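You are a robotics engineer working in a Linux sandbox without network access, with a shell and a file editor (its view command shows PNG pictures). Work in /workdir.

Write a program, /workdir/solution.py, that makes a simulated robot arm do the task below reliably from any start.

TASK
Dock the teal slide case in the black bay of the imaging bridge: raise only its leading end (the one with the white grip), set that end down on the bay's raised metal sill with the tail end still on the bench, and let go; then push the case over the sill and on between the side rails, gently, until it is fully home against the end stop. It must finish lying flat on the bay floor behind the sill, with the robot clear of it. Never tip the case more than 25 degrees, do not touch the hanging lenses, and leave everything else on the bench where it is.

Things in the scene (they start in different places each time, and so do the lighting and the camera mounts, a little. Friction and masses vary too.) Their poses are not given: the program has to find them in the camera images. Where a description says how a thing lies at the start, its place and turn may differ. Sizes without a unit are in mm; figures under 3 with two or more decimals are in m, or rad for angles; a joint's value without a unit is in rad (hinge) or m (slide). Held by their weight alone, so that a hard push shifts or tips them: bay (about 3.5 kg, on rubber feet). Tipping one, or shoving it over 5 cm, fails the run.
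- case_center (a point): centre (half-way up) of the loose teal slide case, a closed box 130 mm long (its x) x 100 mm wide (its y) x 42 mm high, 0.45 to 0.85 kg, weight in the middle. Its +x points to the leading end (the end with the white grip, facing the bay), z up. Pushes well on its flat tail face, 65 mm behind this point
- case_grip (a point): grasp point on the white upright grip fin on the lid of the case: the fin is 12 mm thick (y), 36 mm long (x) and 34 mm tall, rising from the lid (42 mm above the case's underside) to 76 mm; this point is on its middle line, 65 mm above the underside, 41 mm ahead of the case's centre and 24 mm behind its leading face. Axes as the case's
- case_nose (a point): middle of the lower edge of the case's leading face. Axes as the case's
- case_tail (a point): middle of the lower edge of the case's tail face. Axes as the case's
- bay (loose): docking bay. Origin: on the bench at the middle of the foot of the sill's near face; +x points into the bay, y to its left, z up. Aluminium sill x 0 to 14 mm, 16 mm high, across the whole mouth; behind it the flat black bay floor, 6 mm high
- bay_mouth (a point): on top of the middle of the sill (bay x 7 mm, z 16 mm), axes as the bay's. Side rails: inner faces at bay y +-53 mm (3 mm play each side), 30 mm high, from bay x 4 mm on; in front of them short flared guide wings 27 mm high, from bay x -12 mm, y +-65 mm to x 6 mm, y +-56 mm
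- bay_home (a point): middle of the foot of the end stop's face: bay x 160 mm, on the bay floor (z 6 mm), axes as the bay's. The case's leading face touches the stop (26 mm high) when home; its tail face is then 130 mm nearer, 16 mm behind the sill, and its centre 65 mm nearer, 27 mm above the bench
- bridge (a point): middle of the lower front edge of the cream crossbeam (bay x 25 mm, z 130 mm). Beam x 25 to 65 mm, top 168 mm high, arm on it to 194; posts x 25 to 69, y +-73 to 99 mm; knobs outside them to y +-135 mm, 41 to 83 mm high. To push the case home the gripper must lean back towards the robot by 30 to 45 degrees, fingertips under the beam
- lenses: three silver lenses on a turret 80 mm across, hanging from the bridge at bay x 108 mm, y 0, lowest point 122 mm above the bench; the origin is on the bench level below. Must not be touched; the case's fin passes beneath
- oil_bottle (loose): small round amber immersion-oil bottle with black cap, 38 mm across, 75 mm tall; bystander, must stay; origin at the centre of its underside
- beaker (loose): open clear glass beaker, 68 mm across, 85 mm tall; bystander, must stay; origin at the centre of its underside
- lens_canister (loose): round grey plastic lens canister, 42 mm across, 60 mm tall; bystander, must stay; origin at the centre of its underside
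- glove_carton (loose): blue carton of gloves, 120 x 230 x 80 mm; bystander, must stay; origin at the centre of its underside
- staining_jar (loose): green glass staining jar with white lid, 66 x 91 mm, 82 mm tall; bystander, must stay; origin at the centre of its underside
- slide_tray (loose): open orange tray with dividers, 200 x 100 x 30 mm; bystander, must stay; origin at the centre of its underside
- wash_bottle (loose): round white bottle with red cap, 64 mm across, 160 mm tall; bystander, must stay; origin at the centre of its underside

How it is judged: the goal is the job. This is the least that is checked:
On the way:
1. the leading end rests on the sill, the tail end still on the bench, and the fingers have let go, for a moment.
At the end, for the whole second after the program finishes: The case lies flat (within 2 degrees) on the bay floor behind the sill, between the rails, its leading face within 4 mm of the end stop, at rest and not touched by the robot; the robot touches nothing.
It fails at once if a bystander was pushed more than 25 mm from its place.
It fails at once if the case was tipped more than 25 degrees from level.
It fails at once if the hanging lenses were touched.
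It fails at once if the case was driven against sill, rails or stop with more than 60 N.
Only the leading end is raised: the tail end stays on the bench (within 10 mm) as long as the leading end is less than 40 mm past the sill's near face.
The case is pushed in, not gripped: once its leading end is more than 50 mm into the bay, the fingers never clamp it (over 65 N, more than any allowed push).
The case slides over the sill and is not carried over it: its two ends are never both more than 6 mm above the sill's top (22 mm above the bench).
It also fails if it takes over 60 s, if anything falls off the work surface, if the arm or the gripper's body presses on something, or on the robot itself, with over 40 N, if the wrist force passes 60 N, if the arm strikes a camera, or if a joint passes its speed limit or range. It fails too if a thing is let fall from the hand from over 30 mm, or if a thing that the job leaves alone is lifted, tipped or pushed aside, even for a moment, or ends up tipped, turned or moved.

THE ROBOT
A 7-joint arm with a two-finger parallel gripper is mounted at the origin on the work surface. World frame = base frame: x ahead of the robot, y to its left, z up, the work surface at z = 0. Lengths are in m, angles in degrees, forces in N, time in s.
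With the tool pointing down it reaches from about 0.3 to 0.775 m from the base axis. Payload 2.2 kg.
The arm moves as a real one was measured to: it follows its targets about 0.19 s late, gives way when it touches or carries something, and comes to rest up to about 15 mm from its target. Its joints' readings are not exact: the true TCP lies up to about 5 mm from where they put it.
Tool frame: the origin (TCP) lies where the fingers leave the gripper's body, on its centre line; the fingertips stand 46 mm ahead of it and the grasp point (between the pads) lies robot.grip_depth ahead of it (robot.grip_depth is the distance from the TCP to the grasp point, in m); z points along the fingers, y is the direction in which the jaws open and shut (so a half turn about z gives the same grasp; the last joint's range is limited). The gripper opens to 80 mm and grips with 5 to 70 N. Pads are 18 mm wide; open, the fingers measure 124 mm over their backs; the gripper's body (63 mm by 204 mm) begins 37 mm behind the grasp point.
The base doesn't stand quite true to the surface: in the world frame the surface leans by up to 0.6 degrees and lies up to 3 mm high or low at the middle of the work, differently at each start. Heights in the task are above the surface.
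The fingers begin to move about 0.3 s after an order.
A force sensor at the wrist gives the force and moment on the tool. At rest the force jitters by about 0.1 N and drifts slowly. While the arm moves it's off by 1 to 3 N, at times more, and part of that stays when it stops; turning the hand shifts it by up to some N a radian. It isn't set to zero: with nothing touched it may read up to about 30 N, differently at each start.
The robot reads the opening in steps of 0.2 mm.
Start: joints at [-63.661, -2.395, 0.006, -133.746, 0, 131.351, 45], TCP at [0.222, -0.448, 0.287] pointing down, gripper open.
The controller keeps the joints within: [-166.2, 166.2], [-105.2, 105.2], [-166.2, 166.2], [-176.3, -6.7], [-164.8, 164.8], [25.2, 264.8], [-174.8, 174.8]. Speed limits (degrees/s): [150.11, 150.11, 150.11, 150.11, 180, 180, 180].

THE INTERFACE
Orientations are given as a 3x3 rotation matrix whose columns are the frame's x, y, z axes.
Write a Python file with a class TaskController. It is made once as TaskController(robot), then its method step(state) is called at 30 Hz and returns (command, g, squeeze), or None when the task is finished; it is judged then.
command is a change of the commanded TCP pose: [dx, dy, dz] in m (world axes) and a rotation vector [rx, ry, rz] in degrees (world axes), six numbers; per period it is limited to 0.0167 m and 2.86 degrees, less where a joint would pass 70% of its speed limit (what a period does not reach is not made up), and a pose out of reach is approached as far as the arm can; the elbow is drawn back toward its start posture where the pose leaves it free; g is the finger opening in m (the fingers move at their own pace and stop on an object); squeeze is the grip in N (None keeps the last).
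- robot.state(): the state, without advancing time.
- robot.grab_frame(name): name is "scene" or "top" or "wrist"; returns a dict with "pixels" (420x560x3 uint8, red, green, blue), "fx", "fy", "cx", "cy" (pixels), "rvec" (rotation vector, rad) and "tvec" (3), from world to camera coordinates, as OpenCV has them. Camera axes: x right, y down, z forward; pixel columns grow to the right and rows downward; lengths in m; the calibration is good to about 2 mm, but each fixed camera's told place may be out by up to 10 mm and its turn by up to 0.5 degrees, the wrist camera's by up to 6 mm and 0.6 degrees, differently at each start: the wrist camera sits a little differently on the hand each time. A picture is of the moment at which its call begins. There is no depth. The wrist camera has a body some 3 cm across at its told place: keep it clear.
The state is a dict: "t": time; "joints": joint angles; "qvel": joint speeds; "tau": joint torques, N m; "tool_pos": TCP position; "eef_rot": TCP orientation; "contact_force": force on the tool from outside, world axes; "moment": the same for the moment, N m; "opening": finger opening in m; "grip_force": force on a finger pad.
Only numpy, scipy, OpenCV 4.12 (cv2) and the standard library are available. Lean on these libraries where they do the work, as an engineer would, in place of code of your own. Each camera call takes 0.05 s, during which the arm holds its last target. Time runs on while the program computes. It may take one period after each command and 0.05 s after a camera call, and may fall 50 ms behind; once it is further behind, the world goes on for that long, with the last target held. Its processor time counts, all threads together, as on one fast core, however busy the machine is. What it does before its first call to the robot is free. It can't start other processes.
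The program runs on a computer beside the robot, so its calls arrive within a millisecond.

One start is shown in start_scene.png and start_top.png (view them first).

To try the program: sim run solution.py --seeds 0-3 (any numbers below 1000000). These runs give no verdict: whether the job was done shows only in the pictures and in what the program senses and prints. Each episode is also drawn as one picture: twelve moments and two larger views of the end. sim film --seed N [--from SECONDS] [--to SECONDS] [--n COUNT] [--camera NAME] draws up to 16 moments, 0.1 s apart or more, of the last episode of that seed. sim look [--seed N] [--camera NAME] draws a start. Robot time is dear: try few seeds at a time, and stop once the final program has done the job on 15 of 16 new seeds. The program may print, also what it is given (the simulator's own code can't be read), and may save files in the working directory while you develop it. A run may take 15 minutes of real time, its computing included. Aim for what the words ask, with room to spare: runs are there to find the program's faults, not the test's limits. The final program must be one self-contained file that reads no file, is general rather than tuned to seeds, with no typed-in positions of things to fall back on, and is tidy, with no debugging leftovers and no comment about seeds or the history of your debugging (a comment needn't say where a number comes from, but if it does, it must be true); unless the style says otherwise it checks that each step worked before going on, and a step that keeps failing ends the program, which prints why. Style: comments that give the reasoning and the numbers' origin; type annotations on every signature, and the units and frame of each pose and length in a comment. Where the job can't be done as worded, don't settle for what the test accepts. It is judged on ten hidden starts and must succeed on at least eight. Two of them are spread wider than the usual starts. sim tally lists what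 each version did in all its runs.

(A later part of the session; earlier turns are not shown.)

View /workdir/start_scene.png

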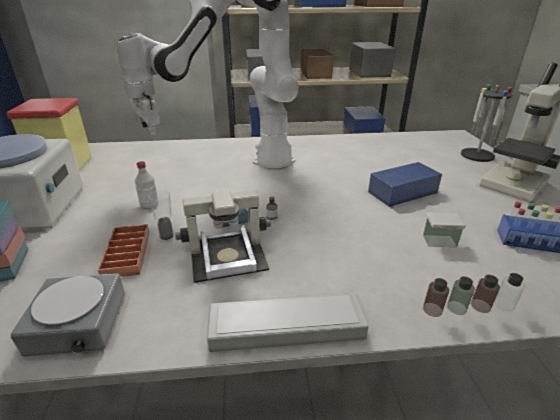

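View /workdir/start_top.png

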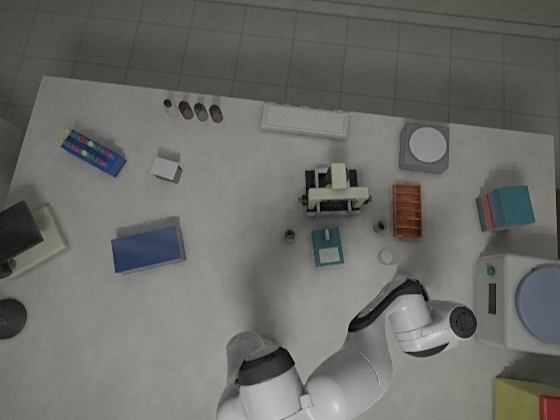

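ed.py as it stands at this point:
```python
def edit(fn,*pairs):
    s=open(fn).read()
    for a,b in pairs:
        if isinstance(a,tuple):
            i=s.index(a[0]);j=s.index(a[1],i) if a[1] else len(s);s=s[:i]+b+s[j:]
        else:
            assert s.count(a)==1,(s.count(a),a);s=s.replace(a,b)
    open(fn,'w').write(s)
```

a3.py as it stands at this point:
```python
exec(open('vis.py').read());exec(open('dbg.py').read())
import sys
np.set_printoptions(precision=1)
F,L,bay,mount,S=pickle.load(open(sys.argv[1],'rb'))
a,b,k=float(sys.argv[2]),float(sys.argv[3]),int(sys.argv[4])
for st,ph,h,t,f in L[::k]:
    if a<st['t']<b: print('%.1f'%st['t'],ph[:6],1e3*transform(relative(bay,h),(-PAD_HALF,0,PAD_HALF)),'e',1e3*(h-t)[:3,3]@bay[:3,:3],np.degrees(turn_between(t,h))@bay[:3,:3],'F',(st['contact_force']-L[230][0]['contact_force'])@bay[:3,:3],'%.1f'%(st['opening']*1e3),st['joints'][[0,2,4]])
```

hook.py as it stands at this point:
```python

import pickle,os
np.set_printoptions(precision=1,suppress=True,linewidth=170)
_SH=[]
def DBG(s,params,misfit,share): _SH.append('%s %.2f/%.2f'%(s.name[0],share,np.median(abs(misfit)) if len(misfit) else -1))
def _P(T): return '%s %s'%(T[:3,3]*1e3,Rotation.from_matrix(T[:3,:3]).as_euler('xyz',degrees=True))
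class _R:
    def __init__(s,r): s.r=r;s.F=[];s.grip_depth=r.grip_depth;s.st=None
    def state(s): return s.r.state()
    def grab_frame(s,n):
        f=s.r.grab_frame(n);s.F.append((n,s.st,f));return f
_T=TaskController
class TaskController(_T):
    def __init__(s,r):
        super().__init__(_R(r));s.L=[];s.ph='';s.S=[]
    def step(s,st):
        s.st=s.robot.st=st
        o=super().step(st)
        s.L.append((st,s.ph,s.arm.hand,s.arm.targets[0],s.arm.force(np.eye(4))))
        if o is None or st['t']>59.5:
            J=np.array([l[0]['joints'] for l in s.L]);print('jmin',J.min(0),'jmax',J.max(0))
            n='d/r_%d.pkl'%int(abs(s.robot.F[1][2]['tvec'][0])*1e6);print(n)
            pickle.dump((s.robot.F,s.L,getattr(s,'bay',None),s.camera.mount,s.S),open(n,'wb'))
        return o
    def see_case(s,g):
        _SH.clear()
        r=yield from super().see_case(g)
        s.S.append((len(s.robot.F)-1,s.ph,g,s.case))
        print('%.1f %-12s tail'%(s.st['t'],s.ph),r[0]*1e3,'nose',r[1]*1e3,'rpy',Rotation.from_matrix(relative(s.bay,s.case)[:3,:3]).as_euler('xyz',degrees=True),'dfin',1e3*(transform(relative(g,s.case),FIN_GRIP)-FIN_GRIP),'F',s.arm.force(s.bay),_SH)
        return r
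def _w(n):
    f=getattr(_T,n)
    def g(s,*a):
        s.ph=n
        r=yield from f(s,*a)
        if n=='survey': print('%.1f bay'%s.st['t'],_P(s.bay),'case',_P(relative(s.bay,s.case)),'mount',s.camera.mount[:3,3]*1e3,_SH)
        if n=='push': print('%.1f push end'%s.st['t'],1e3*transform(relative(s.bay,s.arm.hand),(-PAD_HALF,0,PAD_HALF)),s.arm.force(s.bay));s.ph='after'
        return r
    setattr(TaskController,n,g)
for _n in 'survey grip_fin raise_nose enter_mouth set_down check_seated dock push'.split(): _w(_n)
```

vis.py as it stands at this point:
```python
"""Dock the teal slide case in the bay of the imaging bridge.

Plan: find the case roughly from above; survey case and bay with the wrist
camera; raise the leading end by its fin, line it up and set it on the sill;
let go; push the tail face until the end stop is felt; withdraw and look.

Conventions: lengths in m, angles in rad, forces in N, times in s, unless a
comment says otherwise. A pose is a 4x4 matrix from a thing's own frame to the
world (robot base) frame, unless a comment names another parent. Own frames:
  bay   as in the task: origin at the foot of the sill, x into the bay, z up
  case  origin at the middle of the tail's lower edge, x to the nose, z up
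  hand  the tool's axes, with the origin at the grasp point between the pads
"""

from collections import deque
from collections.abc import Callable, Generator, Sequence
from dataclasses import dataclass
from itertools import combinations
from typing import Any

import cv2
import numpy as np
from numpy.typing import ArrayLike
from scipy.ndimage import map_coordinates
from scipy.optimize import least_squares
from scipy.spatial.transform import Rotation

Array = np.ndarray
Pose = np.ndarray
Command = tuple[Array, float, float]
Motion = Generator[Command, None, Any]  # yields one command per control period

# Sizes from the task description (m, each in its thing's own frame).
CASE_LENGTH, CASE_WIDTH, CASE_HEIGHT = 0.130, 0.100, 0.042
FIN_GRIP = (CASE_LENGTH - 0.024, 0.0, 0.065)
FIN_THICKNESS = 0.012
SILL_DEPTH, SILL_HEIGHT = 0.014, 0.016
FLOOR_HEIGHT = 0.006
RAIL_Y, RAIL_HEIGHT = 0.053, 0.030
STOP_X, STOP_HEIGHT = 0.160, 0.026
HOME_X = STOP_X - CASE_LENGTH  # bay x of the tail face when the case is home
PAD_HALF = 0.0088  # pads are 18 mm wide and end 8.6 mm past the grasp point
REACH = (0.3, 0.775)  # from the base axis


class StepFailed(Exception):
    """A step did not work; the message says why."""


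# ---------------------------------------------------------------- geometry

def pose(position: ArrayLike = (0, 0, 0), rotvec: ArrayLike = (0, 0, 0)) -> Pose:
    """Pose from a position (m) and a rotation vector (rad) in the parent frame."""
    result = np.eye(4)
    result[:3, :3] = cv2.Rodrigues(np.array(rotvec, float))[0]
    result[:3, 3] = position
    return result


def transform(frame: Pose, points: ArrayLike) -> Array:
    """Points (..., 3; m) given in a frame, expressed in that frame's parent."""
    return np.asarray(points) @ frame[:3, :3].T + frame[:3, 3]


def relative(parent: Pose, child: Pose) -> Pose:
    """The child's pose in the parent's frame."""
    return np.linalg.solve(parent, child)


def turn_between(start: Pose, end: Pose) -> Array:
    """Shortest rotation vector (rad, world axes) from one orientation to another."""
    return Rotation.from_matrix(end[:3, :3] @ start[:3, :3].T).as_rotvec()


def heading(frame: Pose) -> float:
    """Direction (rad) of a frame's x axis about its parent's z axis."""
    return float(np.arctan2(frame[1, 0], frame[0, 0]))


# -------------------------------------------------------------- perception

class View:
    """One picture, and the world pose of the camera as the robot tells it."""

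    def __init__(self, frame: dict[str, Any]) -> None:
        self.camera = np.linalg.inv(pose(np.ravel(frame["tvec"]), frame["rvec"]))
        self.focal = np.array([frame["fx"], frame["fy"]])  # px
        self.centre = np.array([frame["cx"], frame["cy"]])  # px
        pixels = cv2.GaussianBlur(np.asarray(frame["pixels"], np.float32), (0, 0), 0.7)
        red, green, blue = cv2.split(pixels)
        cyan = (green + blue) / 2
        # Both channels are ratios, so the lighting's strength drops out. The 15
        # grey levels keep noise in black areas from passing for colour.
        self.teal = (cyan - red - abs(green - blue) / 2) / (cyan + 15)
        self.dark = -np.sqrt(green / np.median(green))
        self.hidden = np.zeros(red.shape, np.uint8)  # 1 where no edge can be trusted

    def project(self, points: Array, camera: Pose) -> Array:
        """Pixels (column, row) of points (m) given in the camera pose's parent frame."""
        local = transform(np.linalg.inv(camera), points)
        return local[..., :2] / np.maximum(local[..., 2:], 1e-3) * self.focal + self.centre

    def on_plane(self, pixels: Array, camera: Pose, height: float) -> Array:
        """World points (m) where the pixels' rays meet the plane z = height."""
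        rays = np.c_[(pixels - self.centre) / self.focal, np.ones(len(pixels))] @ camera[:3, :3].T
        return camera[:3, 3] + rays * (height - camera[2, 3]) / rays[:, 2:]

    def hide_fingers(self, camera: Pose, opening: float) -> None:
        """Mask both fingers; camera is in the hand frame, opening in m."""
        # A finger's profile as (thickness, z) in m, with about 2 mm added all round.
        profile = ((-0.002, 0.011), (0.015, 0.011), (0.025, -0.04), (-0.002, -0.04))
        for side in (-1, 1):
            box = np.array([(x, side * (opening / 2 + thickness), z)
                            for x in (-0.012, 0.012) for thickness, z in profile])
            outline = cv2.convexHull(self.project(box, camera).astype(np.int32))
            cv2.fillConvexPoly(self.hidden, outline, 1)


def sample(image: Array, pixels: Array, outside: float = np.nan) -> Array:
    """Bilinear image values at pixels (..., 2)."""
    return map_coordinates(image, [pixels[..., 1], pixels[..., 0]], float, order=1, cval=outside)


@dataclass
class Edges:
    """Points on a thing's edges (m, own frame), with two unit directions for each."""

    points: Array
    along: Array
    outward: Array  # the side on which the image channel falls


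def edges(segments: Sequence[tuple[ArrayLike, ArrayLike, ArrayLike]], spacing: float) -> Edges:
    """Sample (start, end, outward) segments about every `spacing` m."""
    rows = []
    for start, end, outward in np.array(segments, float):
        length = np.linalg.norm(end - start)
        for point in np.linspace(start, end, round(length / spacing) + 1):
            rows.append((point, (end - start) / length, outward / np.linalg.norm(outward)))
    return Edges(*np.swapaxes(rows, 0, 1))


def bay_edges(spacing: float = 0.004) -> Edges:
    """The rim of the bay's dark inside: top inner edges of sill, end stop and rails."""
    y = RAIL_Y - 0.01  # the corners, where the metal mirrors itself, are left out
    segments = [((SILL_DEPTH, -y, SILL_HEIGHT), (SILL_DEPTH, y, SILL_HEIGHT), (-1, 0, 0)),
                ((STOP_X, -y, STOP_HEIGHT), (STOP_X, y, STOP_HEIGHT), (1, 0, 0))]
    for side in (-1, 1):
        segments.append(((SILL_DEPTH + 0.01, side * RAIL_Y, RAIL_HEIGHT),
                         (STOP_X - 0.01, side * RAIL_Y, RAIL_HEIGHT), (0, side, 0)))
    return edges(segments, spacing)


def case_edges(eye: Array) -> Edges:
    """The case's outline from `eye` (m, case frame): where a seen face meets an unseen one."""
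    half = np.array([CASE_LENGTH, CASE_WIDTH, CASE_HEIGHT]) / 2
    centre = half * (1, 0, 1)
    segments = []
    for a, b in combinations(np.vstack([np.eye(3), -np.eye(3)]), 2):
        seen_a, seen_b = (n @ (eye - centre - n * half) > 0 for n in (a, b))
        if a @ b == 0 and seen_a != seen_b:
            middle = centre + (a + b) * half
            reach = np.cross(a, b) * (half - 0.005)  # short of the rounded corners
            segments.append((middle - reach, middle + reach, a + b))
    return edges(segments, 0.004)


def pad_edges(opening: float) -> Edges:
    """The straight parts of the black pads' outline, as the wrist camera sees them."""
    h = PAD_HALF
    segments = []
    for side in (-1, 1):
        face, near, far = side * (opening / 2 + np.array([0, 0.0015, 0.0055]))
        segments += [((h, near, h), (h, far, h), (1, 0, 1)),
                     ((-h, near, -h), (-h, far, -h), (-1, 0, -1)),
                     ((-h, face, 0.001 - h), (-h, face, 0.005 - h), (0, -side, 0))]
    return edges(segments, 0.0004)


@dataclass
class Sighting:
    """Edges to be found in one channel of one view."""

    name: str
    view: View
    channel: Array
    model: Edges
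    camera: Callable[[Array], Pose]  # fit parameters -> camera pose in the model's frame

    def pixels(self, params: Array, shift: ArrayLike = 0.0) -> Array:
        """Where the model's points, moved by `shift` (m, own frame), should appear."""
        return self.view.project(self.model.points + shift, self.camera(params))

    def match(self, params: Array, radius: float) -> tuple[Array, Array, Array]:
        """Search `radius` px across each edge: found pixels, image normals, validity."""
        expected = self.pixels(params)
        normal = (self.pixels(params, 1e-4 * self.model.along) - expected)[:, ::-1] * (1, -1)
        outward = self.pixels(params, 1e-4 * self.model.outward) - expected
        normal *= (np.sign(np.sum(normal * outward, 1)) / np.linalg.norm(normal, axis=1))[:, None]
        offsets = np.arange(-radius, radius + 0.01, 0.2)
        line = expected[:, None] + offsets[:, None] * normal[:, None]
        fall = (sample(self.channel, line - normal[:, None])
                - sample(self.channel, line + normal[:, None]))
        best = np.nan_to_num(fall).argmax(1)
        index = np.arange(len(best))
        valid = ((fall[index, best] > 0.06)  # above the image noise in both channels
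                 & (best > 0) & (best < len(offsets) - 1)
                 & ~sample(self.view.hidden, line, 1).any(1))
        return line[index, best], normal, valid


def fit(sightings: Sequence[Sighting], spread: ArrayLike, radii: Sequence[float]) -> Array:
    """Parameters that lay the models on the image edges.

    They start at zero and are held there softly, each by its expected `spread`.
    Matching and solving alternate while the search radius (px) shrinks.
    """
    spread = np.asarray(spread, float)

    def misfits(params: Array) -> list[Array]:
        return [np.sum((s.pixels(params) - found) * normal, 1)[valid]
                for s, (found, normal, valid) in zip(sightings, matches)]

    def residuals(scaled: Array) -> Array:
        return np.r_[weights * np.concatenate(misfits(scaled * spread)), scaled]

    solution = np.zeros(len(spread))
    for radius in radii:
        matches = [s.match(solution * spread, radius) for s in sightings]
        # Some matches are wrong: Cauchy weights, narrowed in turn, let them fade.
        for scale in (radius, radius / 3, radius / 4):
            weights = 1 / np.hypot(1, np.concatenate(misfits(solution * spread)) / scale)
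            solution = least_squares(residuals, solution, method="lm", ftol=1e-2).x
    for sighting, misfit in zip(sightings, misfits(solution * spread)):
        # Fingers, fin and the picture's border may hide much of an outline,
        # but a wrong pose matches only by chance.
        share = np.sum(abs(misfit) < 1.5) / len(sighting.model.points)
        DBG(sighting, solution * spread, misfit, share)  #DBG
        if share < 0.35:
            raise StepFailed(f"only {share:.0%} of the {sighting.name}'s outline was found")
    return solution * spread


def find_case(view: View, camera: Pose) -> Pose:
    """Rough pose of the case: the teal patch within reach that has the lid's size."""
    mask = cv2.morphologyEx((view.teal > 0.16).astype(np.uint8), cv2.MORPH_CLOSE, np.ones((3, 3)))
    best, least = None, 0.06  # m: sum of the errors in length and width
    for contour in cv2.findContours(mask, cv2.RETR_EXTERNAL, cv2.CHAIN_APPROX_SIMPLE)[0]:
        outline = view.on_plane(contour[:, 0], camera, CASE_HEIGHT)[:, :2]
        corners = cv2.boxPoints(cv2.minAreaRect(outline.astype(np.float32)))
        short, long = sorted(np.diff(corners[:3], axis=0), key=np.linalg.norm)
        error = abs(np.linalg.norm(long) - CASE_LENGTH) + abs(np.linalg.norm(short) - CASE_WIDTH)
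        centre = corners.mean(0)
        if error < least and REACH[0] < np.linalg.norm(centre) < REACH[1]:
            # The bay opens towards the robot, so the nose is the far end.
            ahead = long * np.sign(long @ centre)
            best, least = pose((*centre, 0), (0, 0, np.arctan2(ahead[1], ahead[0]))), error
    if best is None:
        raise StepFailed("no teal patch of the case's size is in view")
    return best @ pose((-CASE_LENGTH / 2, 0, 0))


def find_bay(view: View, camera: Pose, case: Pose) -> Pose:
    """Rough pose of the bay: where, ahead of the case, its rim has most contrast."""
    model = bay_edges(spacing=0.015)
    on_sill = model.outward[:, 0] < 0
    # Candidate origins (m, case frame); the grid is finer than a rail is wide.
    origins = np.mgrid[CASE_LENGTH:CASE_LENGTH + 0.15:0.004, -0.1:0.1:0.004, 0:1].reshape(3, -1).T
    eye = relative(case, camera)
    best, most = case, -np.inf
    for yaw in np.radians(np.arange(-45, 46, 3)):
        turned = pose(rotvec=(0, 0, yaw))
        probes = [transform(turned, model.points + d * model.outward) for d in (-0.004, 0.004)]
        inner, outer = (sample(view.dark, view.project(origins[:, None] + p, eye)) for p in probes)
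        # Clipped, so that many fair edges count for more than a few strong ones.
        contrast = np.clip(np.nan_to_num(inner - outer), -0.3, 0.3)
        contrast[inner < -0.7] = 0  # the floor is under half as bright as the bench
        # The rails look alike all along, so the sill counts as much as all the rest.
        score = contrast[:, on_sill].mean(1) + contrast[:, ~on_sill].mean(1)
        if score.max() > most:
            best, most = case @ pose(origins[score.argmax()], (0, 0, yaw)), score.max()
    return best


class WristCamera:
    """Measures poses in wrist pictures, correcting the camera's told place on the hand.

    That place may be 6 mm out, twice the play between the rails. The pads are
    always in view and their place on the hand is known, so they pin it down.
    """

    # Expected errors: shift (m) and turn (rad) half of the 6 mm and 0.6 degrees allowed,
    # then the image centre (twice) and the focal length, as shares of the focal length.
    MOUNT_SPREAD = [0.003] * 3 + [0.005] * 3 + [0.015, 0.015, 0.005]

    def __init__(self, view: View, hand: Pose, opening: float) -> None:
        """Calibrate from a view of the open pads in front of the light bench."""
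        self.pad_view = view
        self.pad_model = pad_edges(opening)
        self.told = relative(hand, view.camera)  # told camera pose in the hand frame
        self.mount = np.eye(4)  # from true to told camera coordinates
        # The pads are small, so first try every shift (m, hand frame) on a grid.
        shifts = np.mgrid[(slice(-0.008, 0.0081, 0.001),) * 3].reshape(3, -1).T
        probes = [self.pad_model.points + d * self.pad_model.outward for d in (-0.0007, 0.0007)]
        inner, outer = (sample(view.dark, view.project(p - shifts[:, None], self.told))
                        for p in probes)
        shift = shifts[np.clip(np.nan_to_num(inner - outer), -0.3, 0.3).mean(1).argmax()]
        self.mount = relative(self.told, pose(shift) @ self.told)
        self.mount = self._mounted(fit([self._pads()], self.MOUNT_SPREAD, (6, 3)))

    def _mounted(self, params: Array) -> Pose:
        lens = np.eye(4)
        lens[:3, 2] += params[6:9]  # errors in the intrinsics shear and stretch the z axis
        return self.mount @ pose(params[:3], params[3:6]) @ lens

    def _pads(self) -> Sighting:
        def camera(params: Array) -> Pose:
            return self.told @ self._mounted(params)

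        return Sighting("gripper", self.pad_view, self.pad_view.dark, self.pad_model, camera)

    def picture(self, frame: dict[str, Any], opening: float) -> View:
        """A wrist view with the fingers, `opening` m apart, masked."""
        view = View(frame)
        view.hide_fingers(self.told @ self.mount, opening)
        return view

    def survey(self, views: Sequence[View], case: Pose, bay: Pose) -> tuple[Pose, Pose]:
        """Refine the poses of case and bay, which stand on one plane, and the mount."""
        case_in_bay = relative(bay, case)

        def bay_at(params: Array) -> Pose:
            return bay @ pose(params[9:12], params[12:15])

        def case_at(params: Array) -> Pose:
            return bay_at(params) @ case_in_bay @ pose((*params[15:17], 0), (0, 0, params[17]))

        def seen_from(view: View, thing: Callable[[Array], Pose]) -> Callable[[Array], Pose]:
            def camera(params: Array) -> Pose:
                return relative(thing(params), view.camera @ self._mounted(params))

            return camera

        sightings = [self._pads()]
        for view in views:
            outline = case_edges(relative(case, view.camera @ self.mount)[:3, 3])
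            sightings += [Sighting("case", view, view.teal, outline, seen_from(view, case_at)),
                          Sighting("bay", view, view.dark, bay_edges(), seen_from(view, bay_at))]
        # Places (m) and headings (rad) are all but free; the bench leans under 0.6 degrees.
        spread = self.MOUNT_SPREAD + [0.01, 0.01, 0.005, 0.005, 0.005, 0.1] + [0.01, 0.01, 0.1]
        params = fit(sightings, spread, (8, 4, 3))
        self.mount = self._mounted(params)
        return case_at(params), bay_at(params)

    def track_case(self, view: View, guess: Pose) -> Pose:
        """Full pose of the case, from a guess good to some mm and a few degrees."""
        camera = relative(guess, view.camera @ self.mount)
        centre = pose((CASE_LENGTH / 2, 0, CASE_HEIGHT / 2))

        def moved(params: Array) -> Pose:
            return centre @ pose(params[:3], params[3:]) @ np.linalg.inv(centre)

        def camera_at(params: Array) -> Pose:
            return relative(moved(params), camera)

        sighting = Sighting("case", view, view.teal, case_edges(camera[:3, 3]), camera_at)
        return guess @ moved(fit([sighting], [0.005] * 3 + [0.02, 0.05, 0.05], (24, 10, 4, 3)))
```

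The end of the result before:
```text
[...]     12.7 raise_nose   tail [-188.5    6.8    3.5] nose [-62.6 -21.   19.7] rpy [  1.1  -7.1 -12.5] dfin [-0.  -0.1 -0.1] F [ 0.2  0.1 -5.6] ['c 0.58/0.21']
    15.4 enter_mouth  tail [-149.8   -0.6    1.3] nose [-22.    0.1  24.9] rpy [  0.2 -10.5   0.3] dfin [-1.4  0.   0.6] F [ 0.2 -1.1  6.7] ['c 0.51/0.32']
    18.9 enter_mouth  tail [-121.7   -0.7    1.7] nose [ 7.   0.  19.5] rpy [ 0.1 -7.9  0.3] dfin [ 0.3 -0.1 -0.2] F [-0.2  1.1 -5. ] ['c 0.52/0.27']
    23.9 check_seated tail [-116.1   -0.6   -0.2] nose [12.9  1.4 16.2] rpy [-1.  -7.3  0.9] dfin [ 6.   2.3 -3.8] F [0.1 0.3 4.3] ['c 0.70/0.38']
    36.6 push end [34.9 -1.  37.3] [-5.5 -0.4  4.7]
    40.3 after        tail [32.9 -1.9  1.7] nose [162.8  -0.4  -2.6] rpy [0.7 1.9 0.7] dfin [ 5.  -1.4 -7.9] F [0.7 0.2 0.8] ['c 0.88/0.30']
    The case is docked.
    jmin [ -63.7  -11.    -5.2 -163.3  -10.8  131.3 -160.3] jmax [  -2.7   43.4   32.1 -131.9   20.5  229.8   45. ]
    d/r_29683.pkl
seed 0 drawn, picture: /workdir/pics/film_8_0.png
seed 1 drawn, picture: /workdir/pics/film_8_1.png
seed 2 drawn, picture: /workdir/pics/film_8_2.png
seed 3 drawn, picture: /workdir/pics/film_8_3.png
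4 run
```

```bash
cd /workdir; cat > a6.py <<'E'
exec(open('vis.py').read());exec(open('dbg.py').read())
I=[]
def tile(fn,i,box,ch=None):
    F,L,bay,mount,S=pickle.load(open('d/r_%d.pkl'%fn,'rb'));i%=len(F)
    C={k:c for k,_,_,c in S};f=F[i][2];v=View(f);cam=v.camera@mount
    x,y,w=box;h=w*3//4;s=560/w
    im=f['pixels'][...,::-1] if not ch else cv2.cvtColor(np.clip(v.teal*400+30,0,255).astype(np.uint8),8)
    im=cv2.resize(im[y:y+h,x:x+w],(560,420),interpolation=cv2.INTER_CUBIC)
    T,m=(C[i],case_edges(relative(C[i],cam)[:3,3])) if i in C else (bay,bay_edges())
    for p in v.project(m.points,relative(T,cam)): cv2.circle(im,tuple(np.round((p-(x,y)+.5)*s-.5).astype(int).clip(-9999,9999).tolist()),1,(0,0,255))
    I.append(im)
tile(29683,2,(200,190,200));tile(29683,3,(190,250,200));tile(9349,3,(190,250,200))
tile(27313,6,(130,180,320));tile(27313,6,(130,180,320),1);tile(1593,3,(180,250,200))
tile(9349,-2,(130,100,320));tile(9349,-2,(130,100,320),1);tile(1593,-1,(170,255,220),1)
cv2.imwrite('m.png',np.vstack([np.hstack(I[i:i+3]) for i in range(0,len(I),3)]))
E
python3 a6.py
```

View /workdir/m.png

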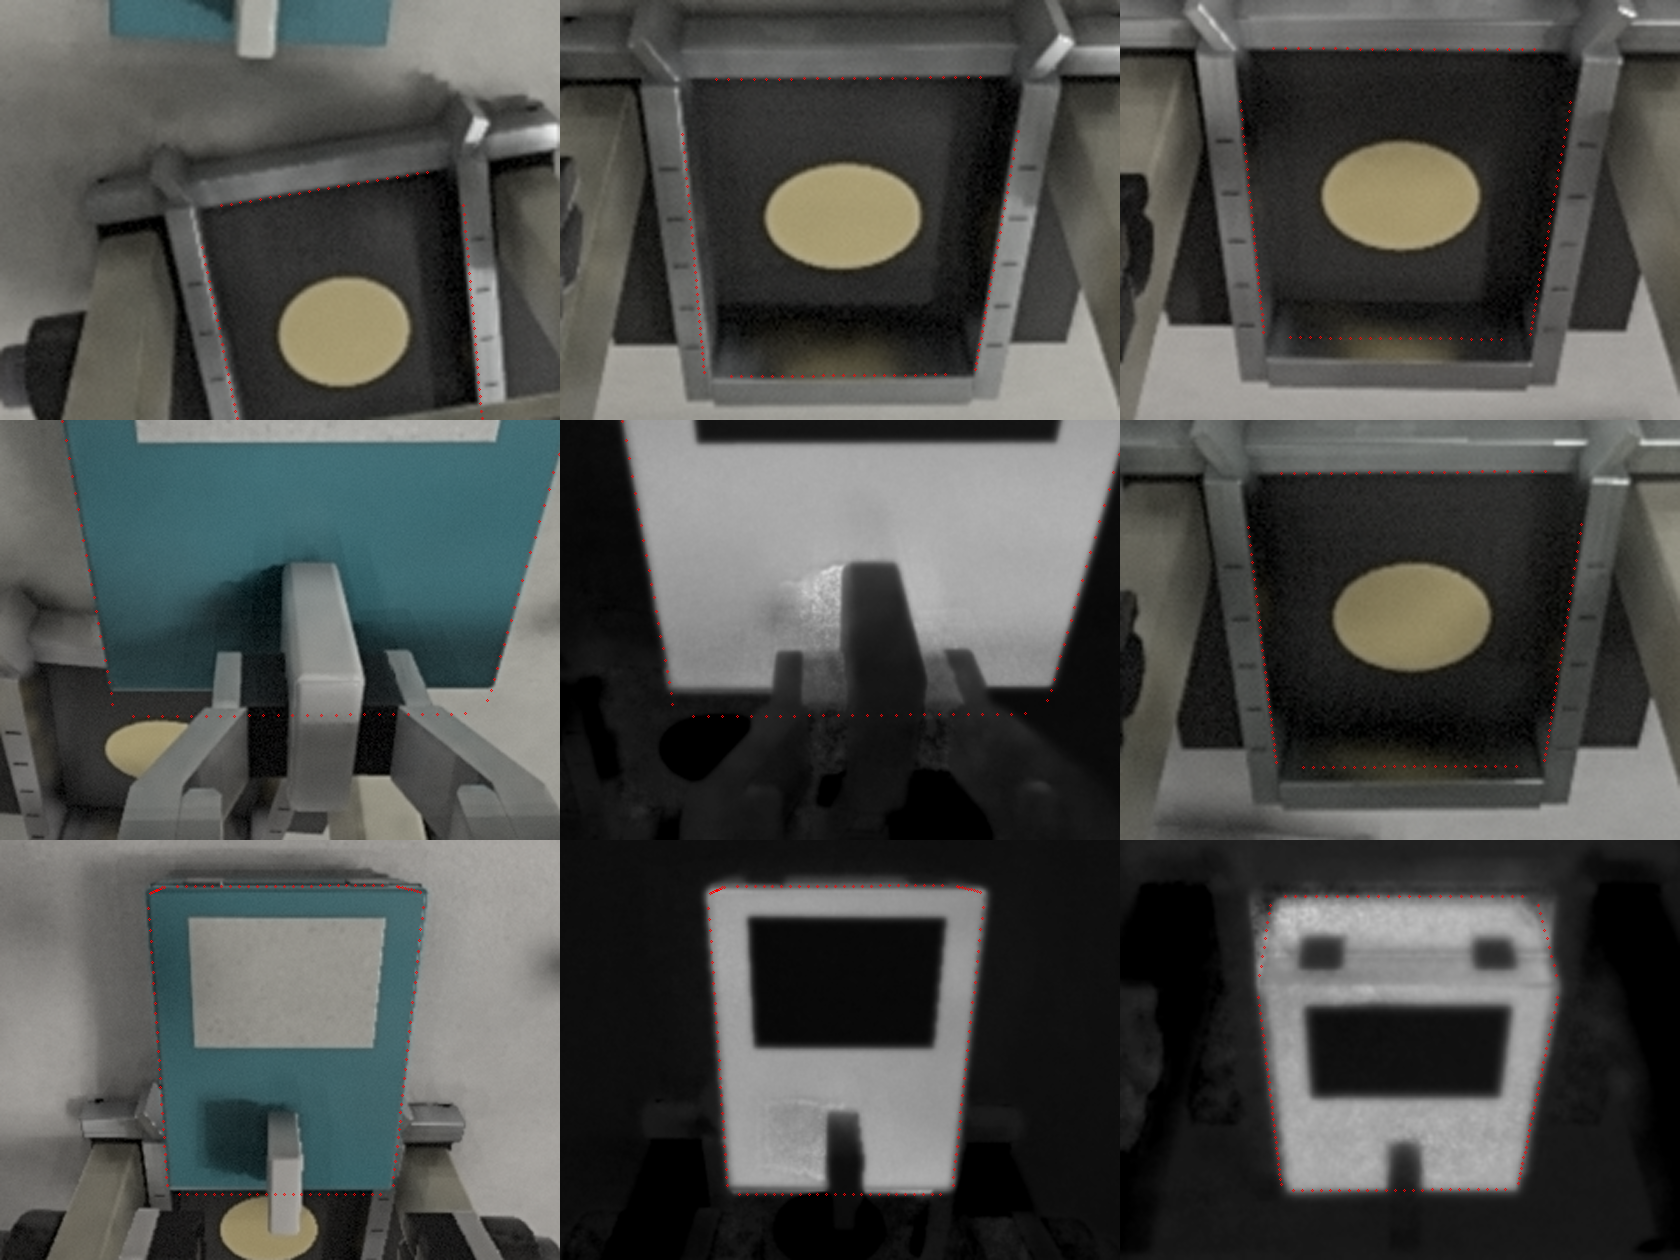

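```bash
cd /workdir; python3 - <<'E'
from ed import edit
edit('vis.py',
("self.teal = (cyan - red - abs(green - blue) / 2) / (cyan + 15)","self.teal = np.maximum((cyan - red - abs(green - blue) / 2) / (cyan + 15), 0.05)"),
("# grey levels keep noise in black areas from passing for colour.","# grey levels and the floor of 0.05 keep noise and tints from passing for teal."),
('''        normal *= (np.sign(np.sum(normal * outward, 1)) / np.linalg.norm(normal, axis=1))[:, None]
''','''        length = np.linalg.norm(normal, axis=1)
        normal *= (np.sign(np.sum(normal * outward, 1)) / length)[:, None]
'''),
(('        valid = ((fall','\n\ndef fit'),'''        found = line[index, best]
        valid = ((fall[index, best] > 0.05)  # above the image noise in both channels
                 & (best > 0) & (best < len(offsets) - 1)
                 & (length > 0.4 * np.median(length))  # not an edge seen nearly end-on
                 & (sample(self.view.hidden, found) + sample(self.view.hidden, expected) == 0))
        return found, normal, valid
'''))
E
cat > a7.py <<'E'
exec(open('vis.py').read().replace('share < 0.35','share < 0'));exec(open('dbg.py').read())
def hand(st):
    T=np.eye(4);T[:3,:3]=st['eef_rot'];T[:3,3]=st['tool_pos'];return T@pose((0,0,.0374))
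STOP_HEIGHT=.032;RAIL_HEIGHT=.033
def pixels(self,params,shift=0.):
    p=self.model.points.copy()
    if len(params)>18 and self.name=='bay':
        o=self.model.outward;p[o[:,0]>0,2]+=params[18];p[o[:,1]!=0,2]+=params[19];p[:,1]+=o[:,1]*params[20]
    if len(params)>18 and self.name=='case': p+=self.model.outward*params[21]
    uv=self.view.project(p+shift,self.camera(params))
    if len(params)<19: return uv
    q=(uv-self.view.centre)/self.view.focal
    return q*(1+params[22]*np.minimum((q**2).sum(1,keepdims=True),2))*self.view.focal+self.view.centre
Sighting.pixels=pixels
fit0=fit
def fit(s,spread,radii):
    global X
    if len(spread)==18: spread=list(spread)+EX;s=s[:6]
    X=fit0(s,spread,radii);return X
M=[]
def DBG(s,p,m,sh): M.append(np.median(abs(m)))
for fn in(27313,1593,9349,29683):
  F=[(s,f) for n,s,f in pickle.load(open('d/r_%d.pkl'%fn,'rb'))[0]]
  for ks,k1 in ([2,3],1e-6),([2,3,4],1e-6),([2,3,4],.05):
    EX=[.005,.005,.002,.002,k1]
    W=WristCamera(View(F[0][1]),hand(F[0][0]),F[0][0]['opening'])
    V=[W.picture(F[k][1],F[k][0]['opening']) for k in ks]
    c0=find_case(V[0],V[0].camera@W.mount);b0=find_bay(V[0],V[0].camera@W.mount,c0)
    M.clear();c,b=W.survey(V,c0,b0)
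    print(len(ks),P(b),'rot',np.degrees(X[3:6]),X[6:9]*294,X[18:]*1e3,np.array(M))
    print('      dfin',1e3*(transform(relative(c,W.track_case(W.picture(F[4][1],.044),c)),FIN_GRIP)-FIN_GRIP))
E
OMP_NUM_THREADS=1 python3 a7.py; python3 a3.py d/r_27313.pkl 19 23 3;python3 a3.py d/r_29683.pkl 18.8 22 3
```

```text
2 [586.01  24.36   5.18] [  0.29  -0.23 -10.64] rot [ 0.1   0.17 -0.04] [4.25 1.2  0.81] [ 0.79  2.41 -1.28 -0.54 -0.  ] [0.09 0.21 0.35 0.21 0.21]
      dfin [-0.3  -0.21 -1.88]
3 [585.95  23.74   4.15] [  0.28  -0.07 -10.62] rot [-0.08  0.21 -0.11] [ 3.23 -0.52  2.01] [ 1.17  3.75 -1.56 -0.64 -0.  ] [0.16 0.36 0.31 0.23 0.21 0.22]
      dfin [-0.5   0.18 -1.27]
3 [585.99  23.76   3.87] [  0.28  -0.04 -10.56] rot [-0.18  0.15 -0.15] [ 3.69 -1.17  2.1 ] [ 1.71  4.31 -1.61 -0.65 -7.45] [0.2  0.29 0.21 0.25 0.21 0.24]
      dfin [-0.34  0.16 -1.43]
2 [593.29  91.51   0.43] [0.15 0.02 9.08] rot [ 0.12  0.25 -0.13] [ 5.66 -0.52 -0.15] [ 0.36  2.97 -1.29 -0.36 -0.  ] [0.04 0.27 0.25 0.24 0.2 ]
      dfin [ 0.66 -1.52 -0.62]
3 [591.91  89.91   1.4 ] [-0.04  0.23  9.34] rot [ 0.1   0.88 -0.62] [ 0.56 -1.65  0.11] [-0.03  3.51 -1.73 -0.91 -0.  ] [0.33 0.29 0.31 0.42 0.3  0.24]
      dfin [ 0.87 -0.21 -1.99]
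3 [592.37  90.     0.93] [-0.05  0.26  9.36] rot [ 0.    0.86 -0.64] [ 0.71 -1.86  0.21] [  0.87   4.25  -1.73  -0.85 -11.45] [0.26 0.29 0.32 0.43 0.29 0.25]
      dfin [ 0.84 -0.25 -2.11]
2 [579.27  36.71   0.59] [ 0.6  -0.1  -8.75] rot [ 0.39  0.17 -0.12] [ 5.23  1.79 -0.61] [-8.9   4.67 -1.51 -0.28 -0.  ] [0.14 0.24 0.22 0.25 0.21]
      dfin [ 0.4  -0.9  -0.49]
3 [575.86  35.54   2.3 ] [ 0.54  0.31 -8.72] rot [ 0.2  0.3 -0.3] [ 2.23 -1.08  2.35] [-10.16   3.98  -2.12  -1.56  -0.  ] [0.26 0.38 0.21 0.51 0.28 0.21]
      dfin [ 0.65  0.16 -3.15]
3 [575.83  35.51   2.3 ] [ 0.54  0.32 -8.7 ] rot [ 0.18  0.3  -0.31] [ 2.23 -1.19  2.39] [-10.07   4.06  -2.15  -1.59  -0.61] [0.23 0.4  0.22 0.48 0.27 0.23]
      dfin [ 0.66  0.22 -3.24]
2 [579.95 -52.49  -1.93] [ 0.27 -0.34  1.41] rot [ 0.19  0.21 -0.06] [ 6.16 -2.58  1.37] [ 1.79  4.26 -1.75 -0.36 -0.  ] [0.05 0.2  0.37 0.23 0.23]
      dfin [ 1.72 -1.77 -0.82]
3 [577.37 -53.55  -0.54] [ 0.01 -0.3   1.39] rot [ 0.33  0.51 -0.24] [ 3.02 -3.04  2.65] [ 0.27  2.44 -1.84 -0.87 -0.  ] [0.19 0.36 0.38 0.26 0.23 0.34]
      dfin [ 2.31 -1.03 -2.19]
3 [577.26 -53.56  -0.53] [ 0.02 -0.29  1.43] rot [ 0.3   0.5  -0.25] [ 3.12 -3.29  2.67] [ 0.36  2.37 -1.84 -0.91 -1.83] [0.18 0.26 0.39 0.28 0.25 0.34]
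      dfin [ 2.29 -1.05 -2.27]
19.1 enter_ [-13.1  -0.3  76.2] e [ 0.1  0.  -1.1] [ 0.   0.  -0.1] F [-0.3 -0.2 -2.7] 11.9 [ 15.8 -12.4  -5.9]
19.1 enter_ [-13.   -0.3  76.2] e [ 0.2  0.  -1.1] [ 0.   0.  -0.1] F [-0.3 -0.1 -2.8] 11.9 [ 15.8 -12.4  -5.9]
19.3 set_do [-13.   -0.2  76.2] e [ 0.2  0.  -1.1] [ 0.   0.  -0.1] F [-0.6 -0.1 -2.8] 11.9 [ 15.8 -12.4  -5.9]
19.4 set_do [-13.   -0.2  76.2] e [ 0.2  0.  -1.1] [ 0.  0. -0.] F [-0.5 -0.3 -2.9] 11.9 [ 15.8 -12.3  -5.9]
19.5 set_do [-13.   -0.2  76.2] e [ 0.2  0.  -1. ] [ 0.  0. -0.] F [-0.4 -0.  -2.9] 11.9 [ 15.7 -12.3  -5.9]
19.6 set_do [-12.9  -0.2  76.1] e [ 0.1  0.1 -0.7] [ 0.  0. -0.] F [-0.1  0.2 -3.1] 11.9 [ 15.6 -12.2  -5.9]
19.7 set_do [-12.8  -0.2  75.9] e [-0.1  0.1 -0.3] [ 0. -0. -0.] F [-0.1  0.2 -3.5] 11.9 [ 15.4 -12.   -5.9]
19.8 set_do [-12.5  -0.2  75.6] e [-0.2  0.  -0. ] [-0.  -0.1 -0. ] F [-0.2  0.5 -3.3] 11.9 [ 15.2 -11.8  -5.9]
19.9 set_do [-12.1  -0.2  75. ] e [-0.2  0.   0.2] [-0.  -0.1  0. ] F [-0.6  0.2 -3.3] 11.9 [ 14.9 -11.6  -5.9]
20.0 set_do [-11.7  -0.1  74.4] e [-0.2  0.   0.5] [-0.  -0.2  0. ] F [-0.2  0.5 -3. ] 11.9 [ 14.6 -11.3  -5.9]
20.1 set_do [-11.2  -0.1  73.7] e [-0.2  0.   0.7] [-0.  -0.2  0. ] F [-0.3  0.3 -2.8] 11.9 [ 14.3 -10.9  -5.8]
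20.2 set_do [-10.6  -0.1  73.4] e [-0.1 -0.   1.3] [-0.  -0.2  0.1] F [-1.   0.1 -1.6] 11.9 [ 14.  -10.6  -5.7]
20.3 set_do [-10.   -0.1  73.4] e [ 0.  -0.   2.2] [-0.  -0.3  0.1] F [-1.3  0.  -1.6] 11.9 [ 13.7 -10.3  -5.6]
20.4 set_do [-9.5 -0.1 73.3] e [ 0.2 -0.1  2.8] [ 0.  -0.4  0.1] F [-1.6 -0.3 -1.1] 11.9 [ 13.4 -10.1  -5.6]
20.5 set_do [-8.9 -0.1 73.3] e [ 0.4 -0.1  3.4] [ 0.1 -0.5  0.1] F [-1.5 -0.4 -0.6] 11.9 [13.1 -9.8 -5.5]
20.6 set_do [-8.5 -0.1 73.3] e [ 0.6 -0.1  3.8] [ 0.1 -0.5  0.1] F [-1.5 -0.3 -0. ] 11.9 [12.9 -9.6 -5.5]
20.7 set_do [-8.3 -0.1 73.3] e [ 0.8 -0.1  4. ] [ 0.1 -0.5  0.1] F [-1.8 -0.3  0.3] 11.9 [12.8 -9.5 -5.4]
20.8 set_do [-8.2 -0.1 73.2] e [ 0.8 -0.1  4. ] [ 0.1 -0.4  0.1] F [-2.  -0.5  1.2] 11.9 [12.7 -9.4 -5.4]
20.9 set_do [-8.2 -0.1 73.2] e [ 0. -0. -0.] [ 0.  0. -0.] F [-2.1 -0.6  1.6] 11.9 [12.6 -9.4 -5.4]
21.0 set_do [-8.1 -0.2 73.2] e [ 0. -0. -0.] [ 0.   0.1 -0. ] F [-2.4 -0.7  1.9] 11.9 [12.6 -9.3 -5.4]
21.1 set_do [-8.1 -0.2 73.1] e [ 0.1 -0.1 -0. ] [ 0.   0.1 -0. ] F [-2.5 -0.6  2.1] 11.9 [12.5 -9.3 -5.4]
21.2 set_do [-8.1 -0.4 72.7] e [ 0.1 -0.3 -0.5] [-0.   0.1 -0.1] F [-0.1  0.   0.4] 15.2 [12.5 -9.3 -5.4]
21.3 set_do [-7.  -0.4 72. ] e [ 1.1 -0.3 -1.2] [-0.   0.1 -0.1] F [-0.1  0.5  0.1] 24.4 [12.5 -9.3 -5.4]
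21.4 set_do [-6.3 -0.2 71.4] e [ 1.9 -0.1 -1.8] [-0.1  0.1 -0. ] F [0.1 0.4 0.3] 34.2 [12.5 -9.3 -5.4]
21.5 set_do [-6.1  0.  71. ] e [ 2.1  0.2 -2.2] [-0.1  0.1 -0. ] F [0.  0.3 0. ] 42.2 [12.5 -9.3 -5.4]
21.6 set_do [-6.1  0.2 71. ] e [ 2.1  0.3 -2.2] [-0.1  0.1 -0. ] F [0.2 0.3 0.2] 43.8 [12.5 -9.2 -5.4]
21.7 set_do [-6.1  0.3 71. ] e [ 2.1  0.4 -2.2] [-0.1  0.1 -0. ] F [-0.   0.2  0. ] 44.0 [12.5 -9.2 -5.4]
21.8 check_ [-6.1  0.3 71. ] e [ 2.1  0.4 -2.2] [-0.1  0.1 -0. ] F [0.2 0.3 0. ] 44.0 [12.5 -9.2 -5.4]
21.9 check_ [-6.1  0.3 71. ] e [ 2.1  0.4 -2.2] [-0.1  0.1 -0. ] F [0.  0.4 0. ] 44.0 [12.5 -9.2 -5.4]
22.0 check_ [-6.1  0.4 71. ] e [ 2.5  0.5 -2.8] [-0.1  0.1 -0. ] F [-0.   0.4  0.2] 44.0 [12.5 -9.2 -5.4]
22.1 check_ [-6.3  0.6 71.2] e [ 4.6  0.8 -5.5] [-0.1 -0.   0. ] F [-0.   0.1  0.1] 44.0 [12.5 -9.2 -5.4]
22.2 check_ [-7.   1.2 73.2] e [ 7.7  1.3 -8.5] [-0.2 -0.2  0. ] F [ 0.3  0.3 -0.8] 44.0 [12.5 -9.1 -5.4]
22.3 check_ [-9.4  1.7 78.3] e [ 10.2   1.9 -10.1] [-0.2 -0.2 -0. ] F [ 0.6  0.6 -0.5] 44.0 [12.5 -9.  -5.4]
22.4 check_ [-14.1   2.1  86.4] e [11.4  2.2 -9.8] [-0.2 -0.2 -0.1] F [-0.   0.5 -0.4] 44.0 [12.5 -8.9 -5.4]
22.5 check_ [-20.8   2.3  96.8] e [11.2  2.4 -7.9] [-0.2 -0.2 -0.2] F [ 0.1 -0.   0.1] 44.0 [12.5 -8.7 -5.4]
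22.6 check_ [-28.9   2.2 108.4] e [ 9.7  2.3 -5.1] [-0.1 -0.2 -0.2] F [-0.8  0.1  0.5] 44.0 [12.4 -8.5 -5.4]
22.7 check_ [-37.8   1.8 119.9] e [ 7.5  1.9 -2.3] [-0.1 -0.2 -0.2] F [0.1 0.4 0.5] 44.0 [12.3 -8.2 -5.4]
22.8 check_ [-46.6   1.2 130.3] e [4.8 1.3 0.1] [-0.  -0.2 -0.2] F [-0.1  0.5 -0. ] 44.0 [12.2 -7.9 -5.4]
22.9 check_ [-54.7   0.4 138.9] e [2.1 0.5 1.6] [ 0.  -0.2 -0.1] F [-0.2  0.5  0.5] 44.0 [12.  -7.7 -5.4]
18.8 enter_ [-15.9  -0.3  75. ] e [ 0.6 -0.2 -1.7] [-0.  0.  0.] F [-0.1 -0.  -4.4] 11.9 [-6.8  0.9 -2.4]
18.9 set_do [-15.9  -0.3  75. ] e [ 0.6 -0.2 -1.7] [-0.  0.  0.] F [-0.1  0.1 -4.3] 11.9 [-6.8  0.9 -2.4]
19.1 set_do [-15.8  -0.3  75. ] e [ 0.7 -0.2 -1.7] [-0.  0.  0.] F [-0.   0.1 -4.5] 11.9 [-6.8  0.9 -2.3]
19.2 set_do [-15.8  -0.2  75. ] e [ 0.7 -0.2 -1.6] [-0.  0.  0.] F [-0.  -0.1 -4.4] 11.9 [-6.8  0.9 -2.3]
19.3 set_do [-15.8  -0.2  75. ] e [ 0.6 -0.2 -1.5] [-0. -0.  0.] F [-0.1 -0.1 -4.4] 11.9 [-6.8  0.9 -2.3]
19.4 set_do [-15.7  -0.2  74.9] e [ 0.4 -0.2 -1.1] [-0. -0.  0.] F [-0.1 -0.2 -4.5] 11.9 [-6.7  0.8 -2.2]
19.5 set_do [-15.6  -0.2  74.8] e [ 0.1 -0.2 -0.6] [-0. -0.  0.] F [ 0.2 -0.3 -4.9] 11.9 [-6.6  0.8 -2.2]
19.6 set_do [-15.5  -0.1  74.7] e [-0.2 -0.1  0. ] [-0.  -0.1  0.1] F [ 0.2 -0.3 -5.2] 11.9 [-6.5  0.6 -2.2]
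19.7 set_do [-15.4  -0.   74.5] e [-0.5 -0.1  0.7] [-0.  -0.1  0.1] F [ 0.3 -0.  -5.4] 11.9 [-6.3  0.5 -2.1]
19.8 set_do [-15.4   0.1  74.3] e [-1.   0.1  1.4] [-0.1 -0.1  0.2] F [ 0.3 -0.4 -5.6] 11.9 [-6.1  0.3 -2.1]
19.9 set_do [-15.4   0.3  74. ] e [-1.5  0.2  2. ] [-0.1 -0.   0.2] F [ 0.4  0.2 -5.7] 11.9 [-5.9  0.2 -2. ]
20.0 set_do [-15.3   0.3  73.9] e [-1.9  0.3  2.7] [-0.1 -0.   0.3] F [ 0.1  0.3 -5.4] 11.9 [-5.7  0.  -2. ]
20.1 set_do [-15.    0.3  73.8] e [-2.   0.2  3.4] [-0.1 -0.1  0.3] F [-0.   0.5 -5.7] 11.9 [-5.6 -0.1 -1.9]
20.2 set_do [-14.5   0.2  73.4] e [-1.9  0.1  3.6] [-0.1 -0.1  0.3] F [-0.1 -0.  -5.9] 11.9 [-5.5 -0.2 -1.9]
20.3 set_do [-13.9   0.1  72.6] e [-1.5 -0.   3.2] [-0.1 -0.1  0.3] F [-0.9 -0.1 -4.1] 11.9 [-5.4 -0.3 -1.8]
20.4 set_do [-13.   -0.1  72.7] e [-0.7 -0.1  3.5] [-0.1 -0.2  0.2] F [-0.8  0.2 -4.1] 11.9 [-5.3 -0.3 -1.7]
20.5 set_do [-12.4  -0.1  72.6] e [-0.1 -0.2  3.5] [-0.1 -0.2  0.2] F [-0.9 -0.  -3.6] 11.9 [-5.3 -0.3 -1.7]
20.6 set_do [-11.9  -0.2  72.6] e [ 0.3 -0.   0. ] [ 0. -0. -0.] F [-0.9 -0.1 -3. ] 11.9 [-5.3 -0.3 -1.6]
20.7 set_do [-11.7  -0.2  72.6] e [ 0.5 -0.   0. ] [ 0. -0. -0.] F [-1.1  0.  -2.8] 11.9 [-5.3 -0.3 -1.6]
20.8 set_do [-11.6  -0.2  72.6] e [ 0.6 -0.   0. ] [ 0.  -0.  -0.1] F [-1.1 -0.1 -2.8] 11.9 [-5.3 -0.3 -1.6]
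20.9 set_do [-11.2  -0.6  73. ] e [ 1.  -0.4  0.3] [-0.  -0.1 -0.1] F [-0.2  0.2 -0.2] 15.2 [-5.3 -0.3 -1.6]
21.0 set_do [-9.1 -0.9 74.3] e [ 3.  -0.8  1.7] [-0.  -0.3 -0.1] F [ 0.4  0.1 -0.3] 24.2 [-5.3 -0.4 -1.6]
21.1 set_do [-7.9 -0.9 75.1] e [ 4.2 -0.7  2.4] [-0.  -0.4 -0.1] F [ 0.1 -0.  -0.2] 34.2 [-5.3 -0.4 -1.6]
21.2 set_do [-7.9 -0.6 75.2] e [ 4.3 -0.4  2.5] [-0.  -0.4 -0. ] F [ 0.1 -0.2 -0.3] 42.2 [-5.2 -0.4 -1.6]
21.3 set_do [-8.  -0.4 75. ] e [ 4.2 -0.3  2.4] [-0.  -0.4 -0. ] F [ 0.1 -0.1 -0.4] 43.8 [-5.2 -0.4 -1.6]
21.4 set_do [-8.2 -0.4 74.8] e [ 3.9 -0.2  2.1] [-0.  -0.3 -0. ] F [ 0.  -0.3 -0.2] 44.0 [-5.2 -0.4 -1.6]
21.5 check_ [-8.5 -0.3 74.6] e [ 3.7 -0.2  1.9] [-0.  -0.2 -0. ] F [ 0.2  0.  -0.1] 44.0 [-5.2 -0.4 -1.6]
21.6 check_ [-8.7 -0.3 74.4] e [ 3.5 -0.2  1.7] [-0.  -0.2 -0. ] F [ 0.1 -0.  -0.2] 44.0 [-5.2 -0.4 -1.6]
21.7 check_ [-9.2 -0.3 73.9] e [ 3.4 -0.1  0.7] [-0.  -0.1 -0. ] F [-0.  -0.2 -0. ] 44.0 [-5.2 -0.4 -1.6]
21.8 check_ [-10.2  -0.2  73.1] e [ 4.5 -0.1 -3.1] [-0.1 -0.  -0.1] F [ 0.4  0.2 -0.2] 44.0 [-5.2 -0.4 -1.6]
21.9 check_ [-12.3  -0.1  73. ] e [ 5.9  0.  -8.2] [-0.1  0.  -0.1] F [ 0.8  0.1 -0.6] 44.0 [-5.2 -0.4 -1.6]
22.0 check_ [-15.6  -0.   76.1] e [  7.3   0.2 -11.7] [-0.2  0.  -0.3] F [ 0.1  0.1 -1.1] 44.0 [-5.2 -0.4 -1.5]
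```

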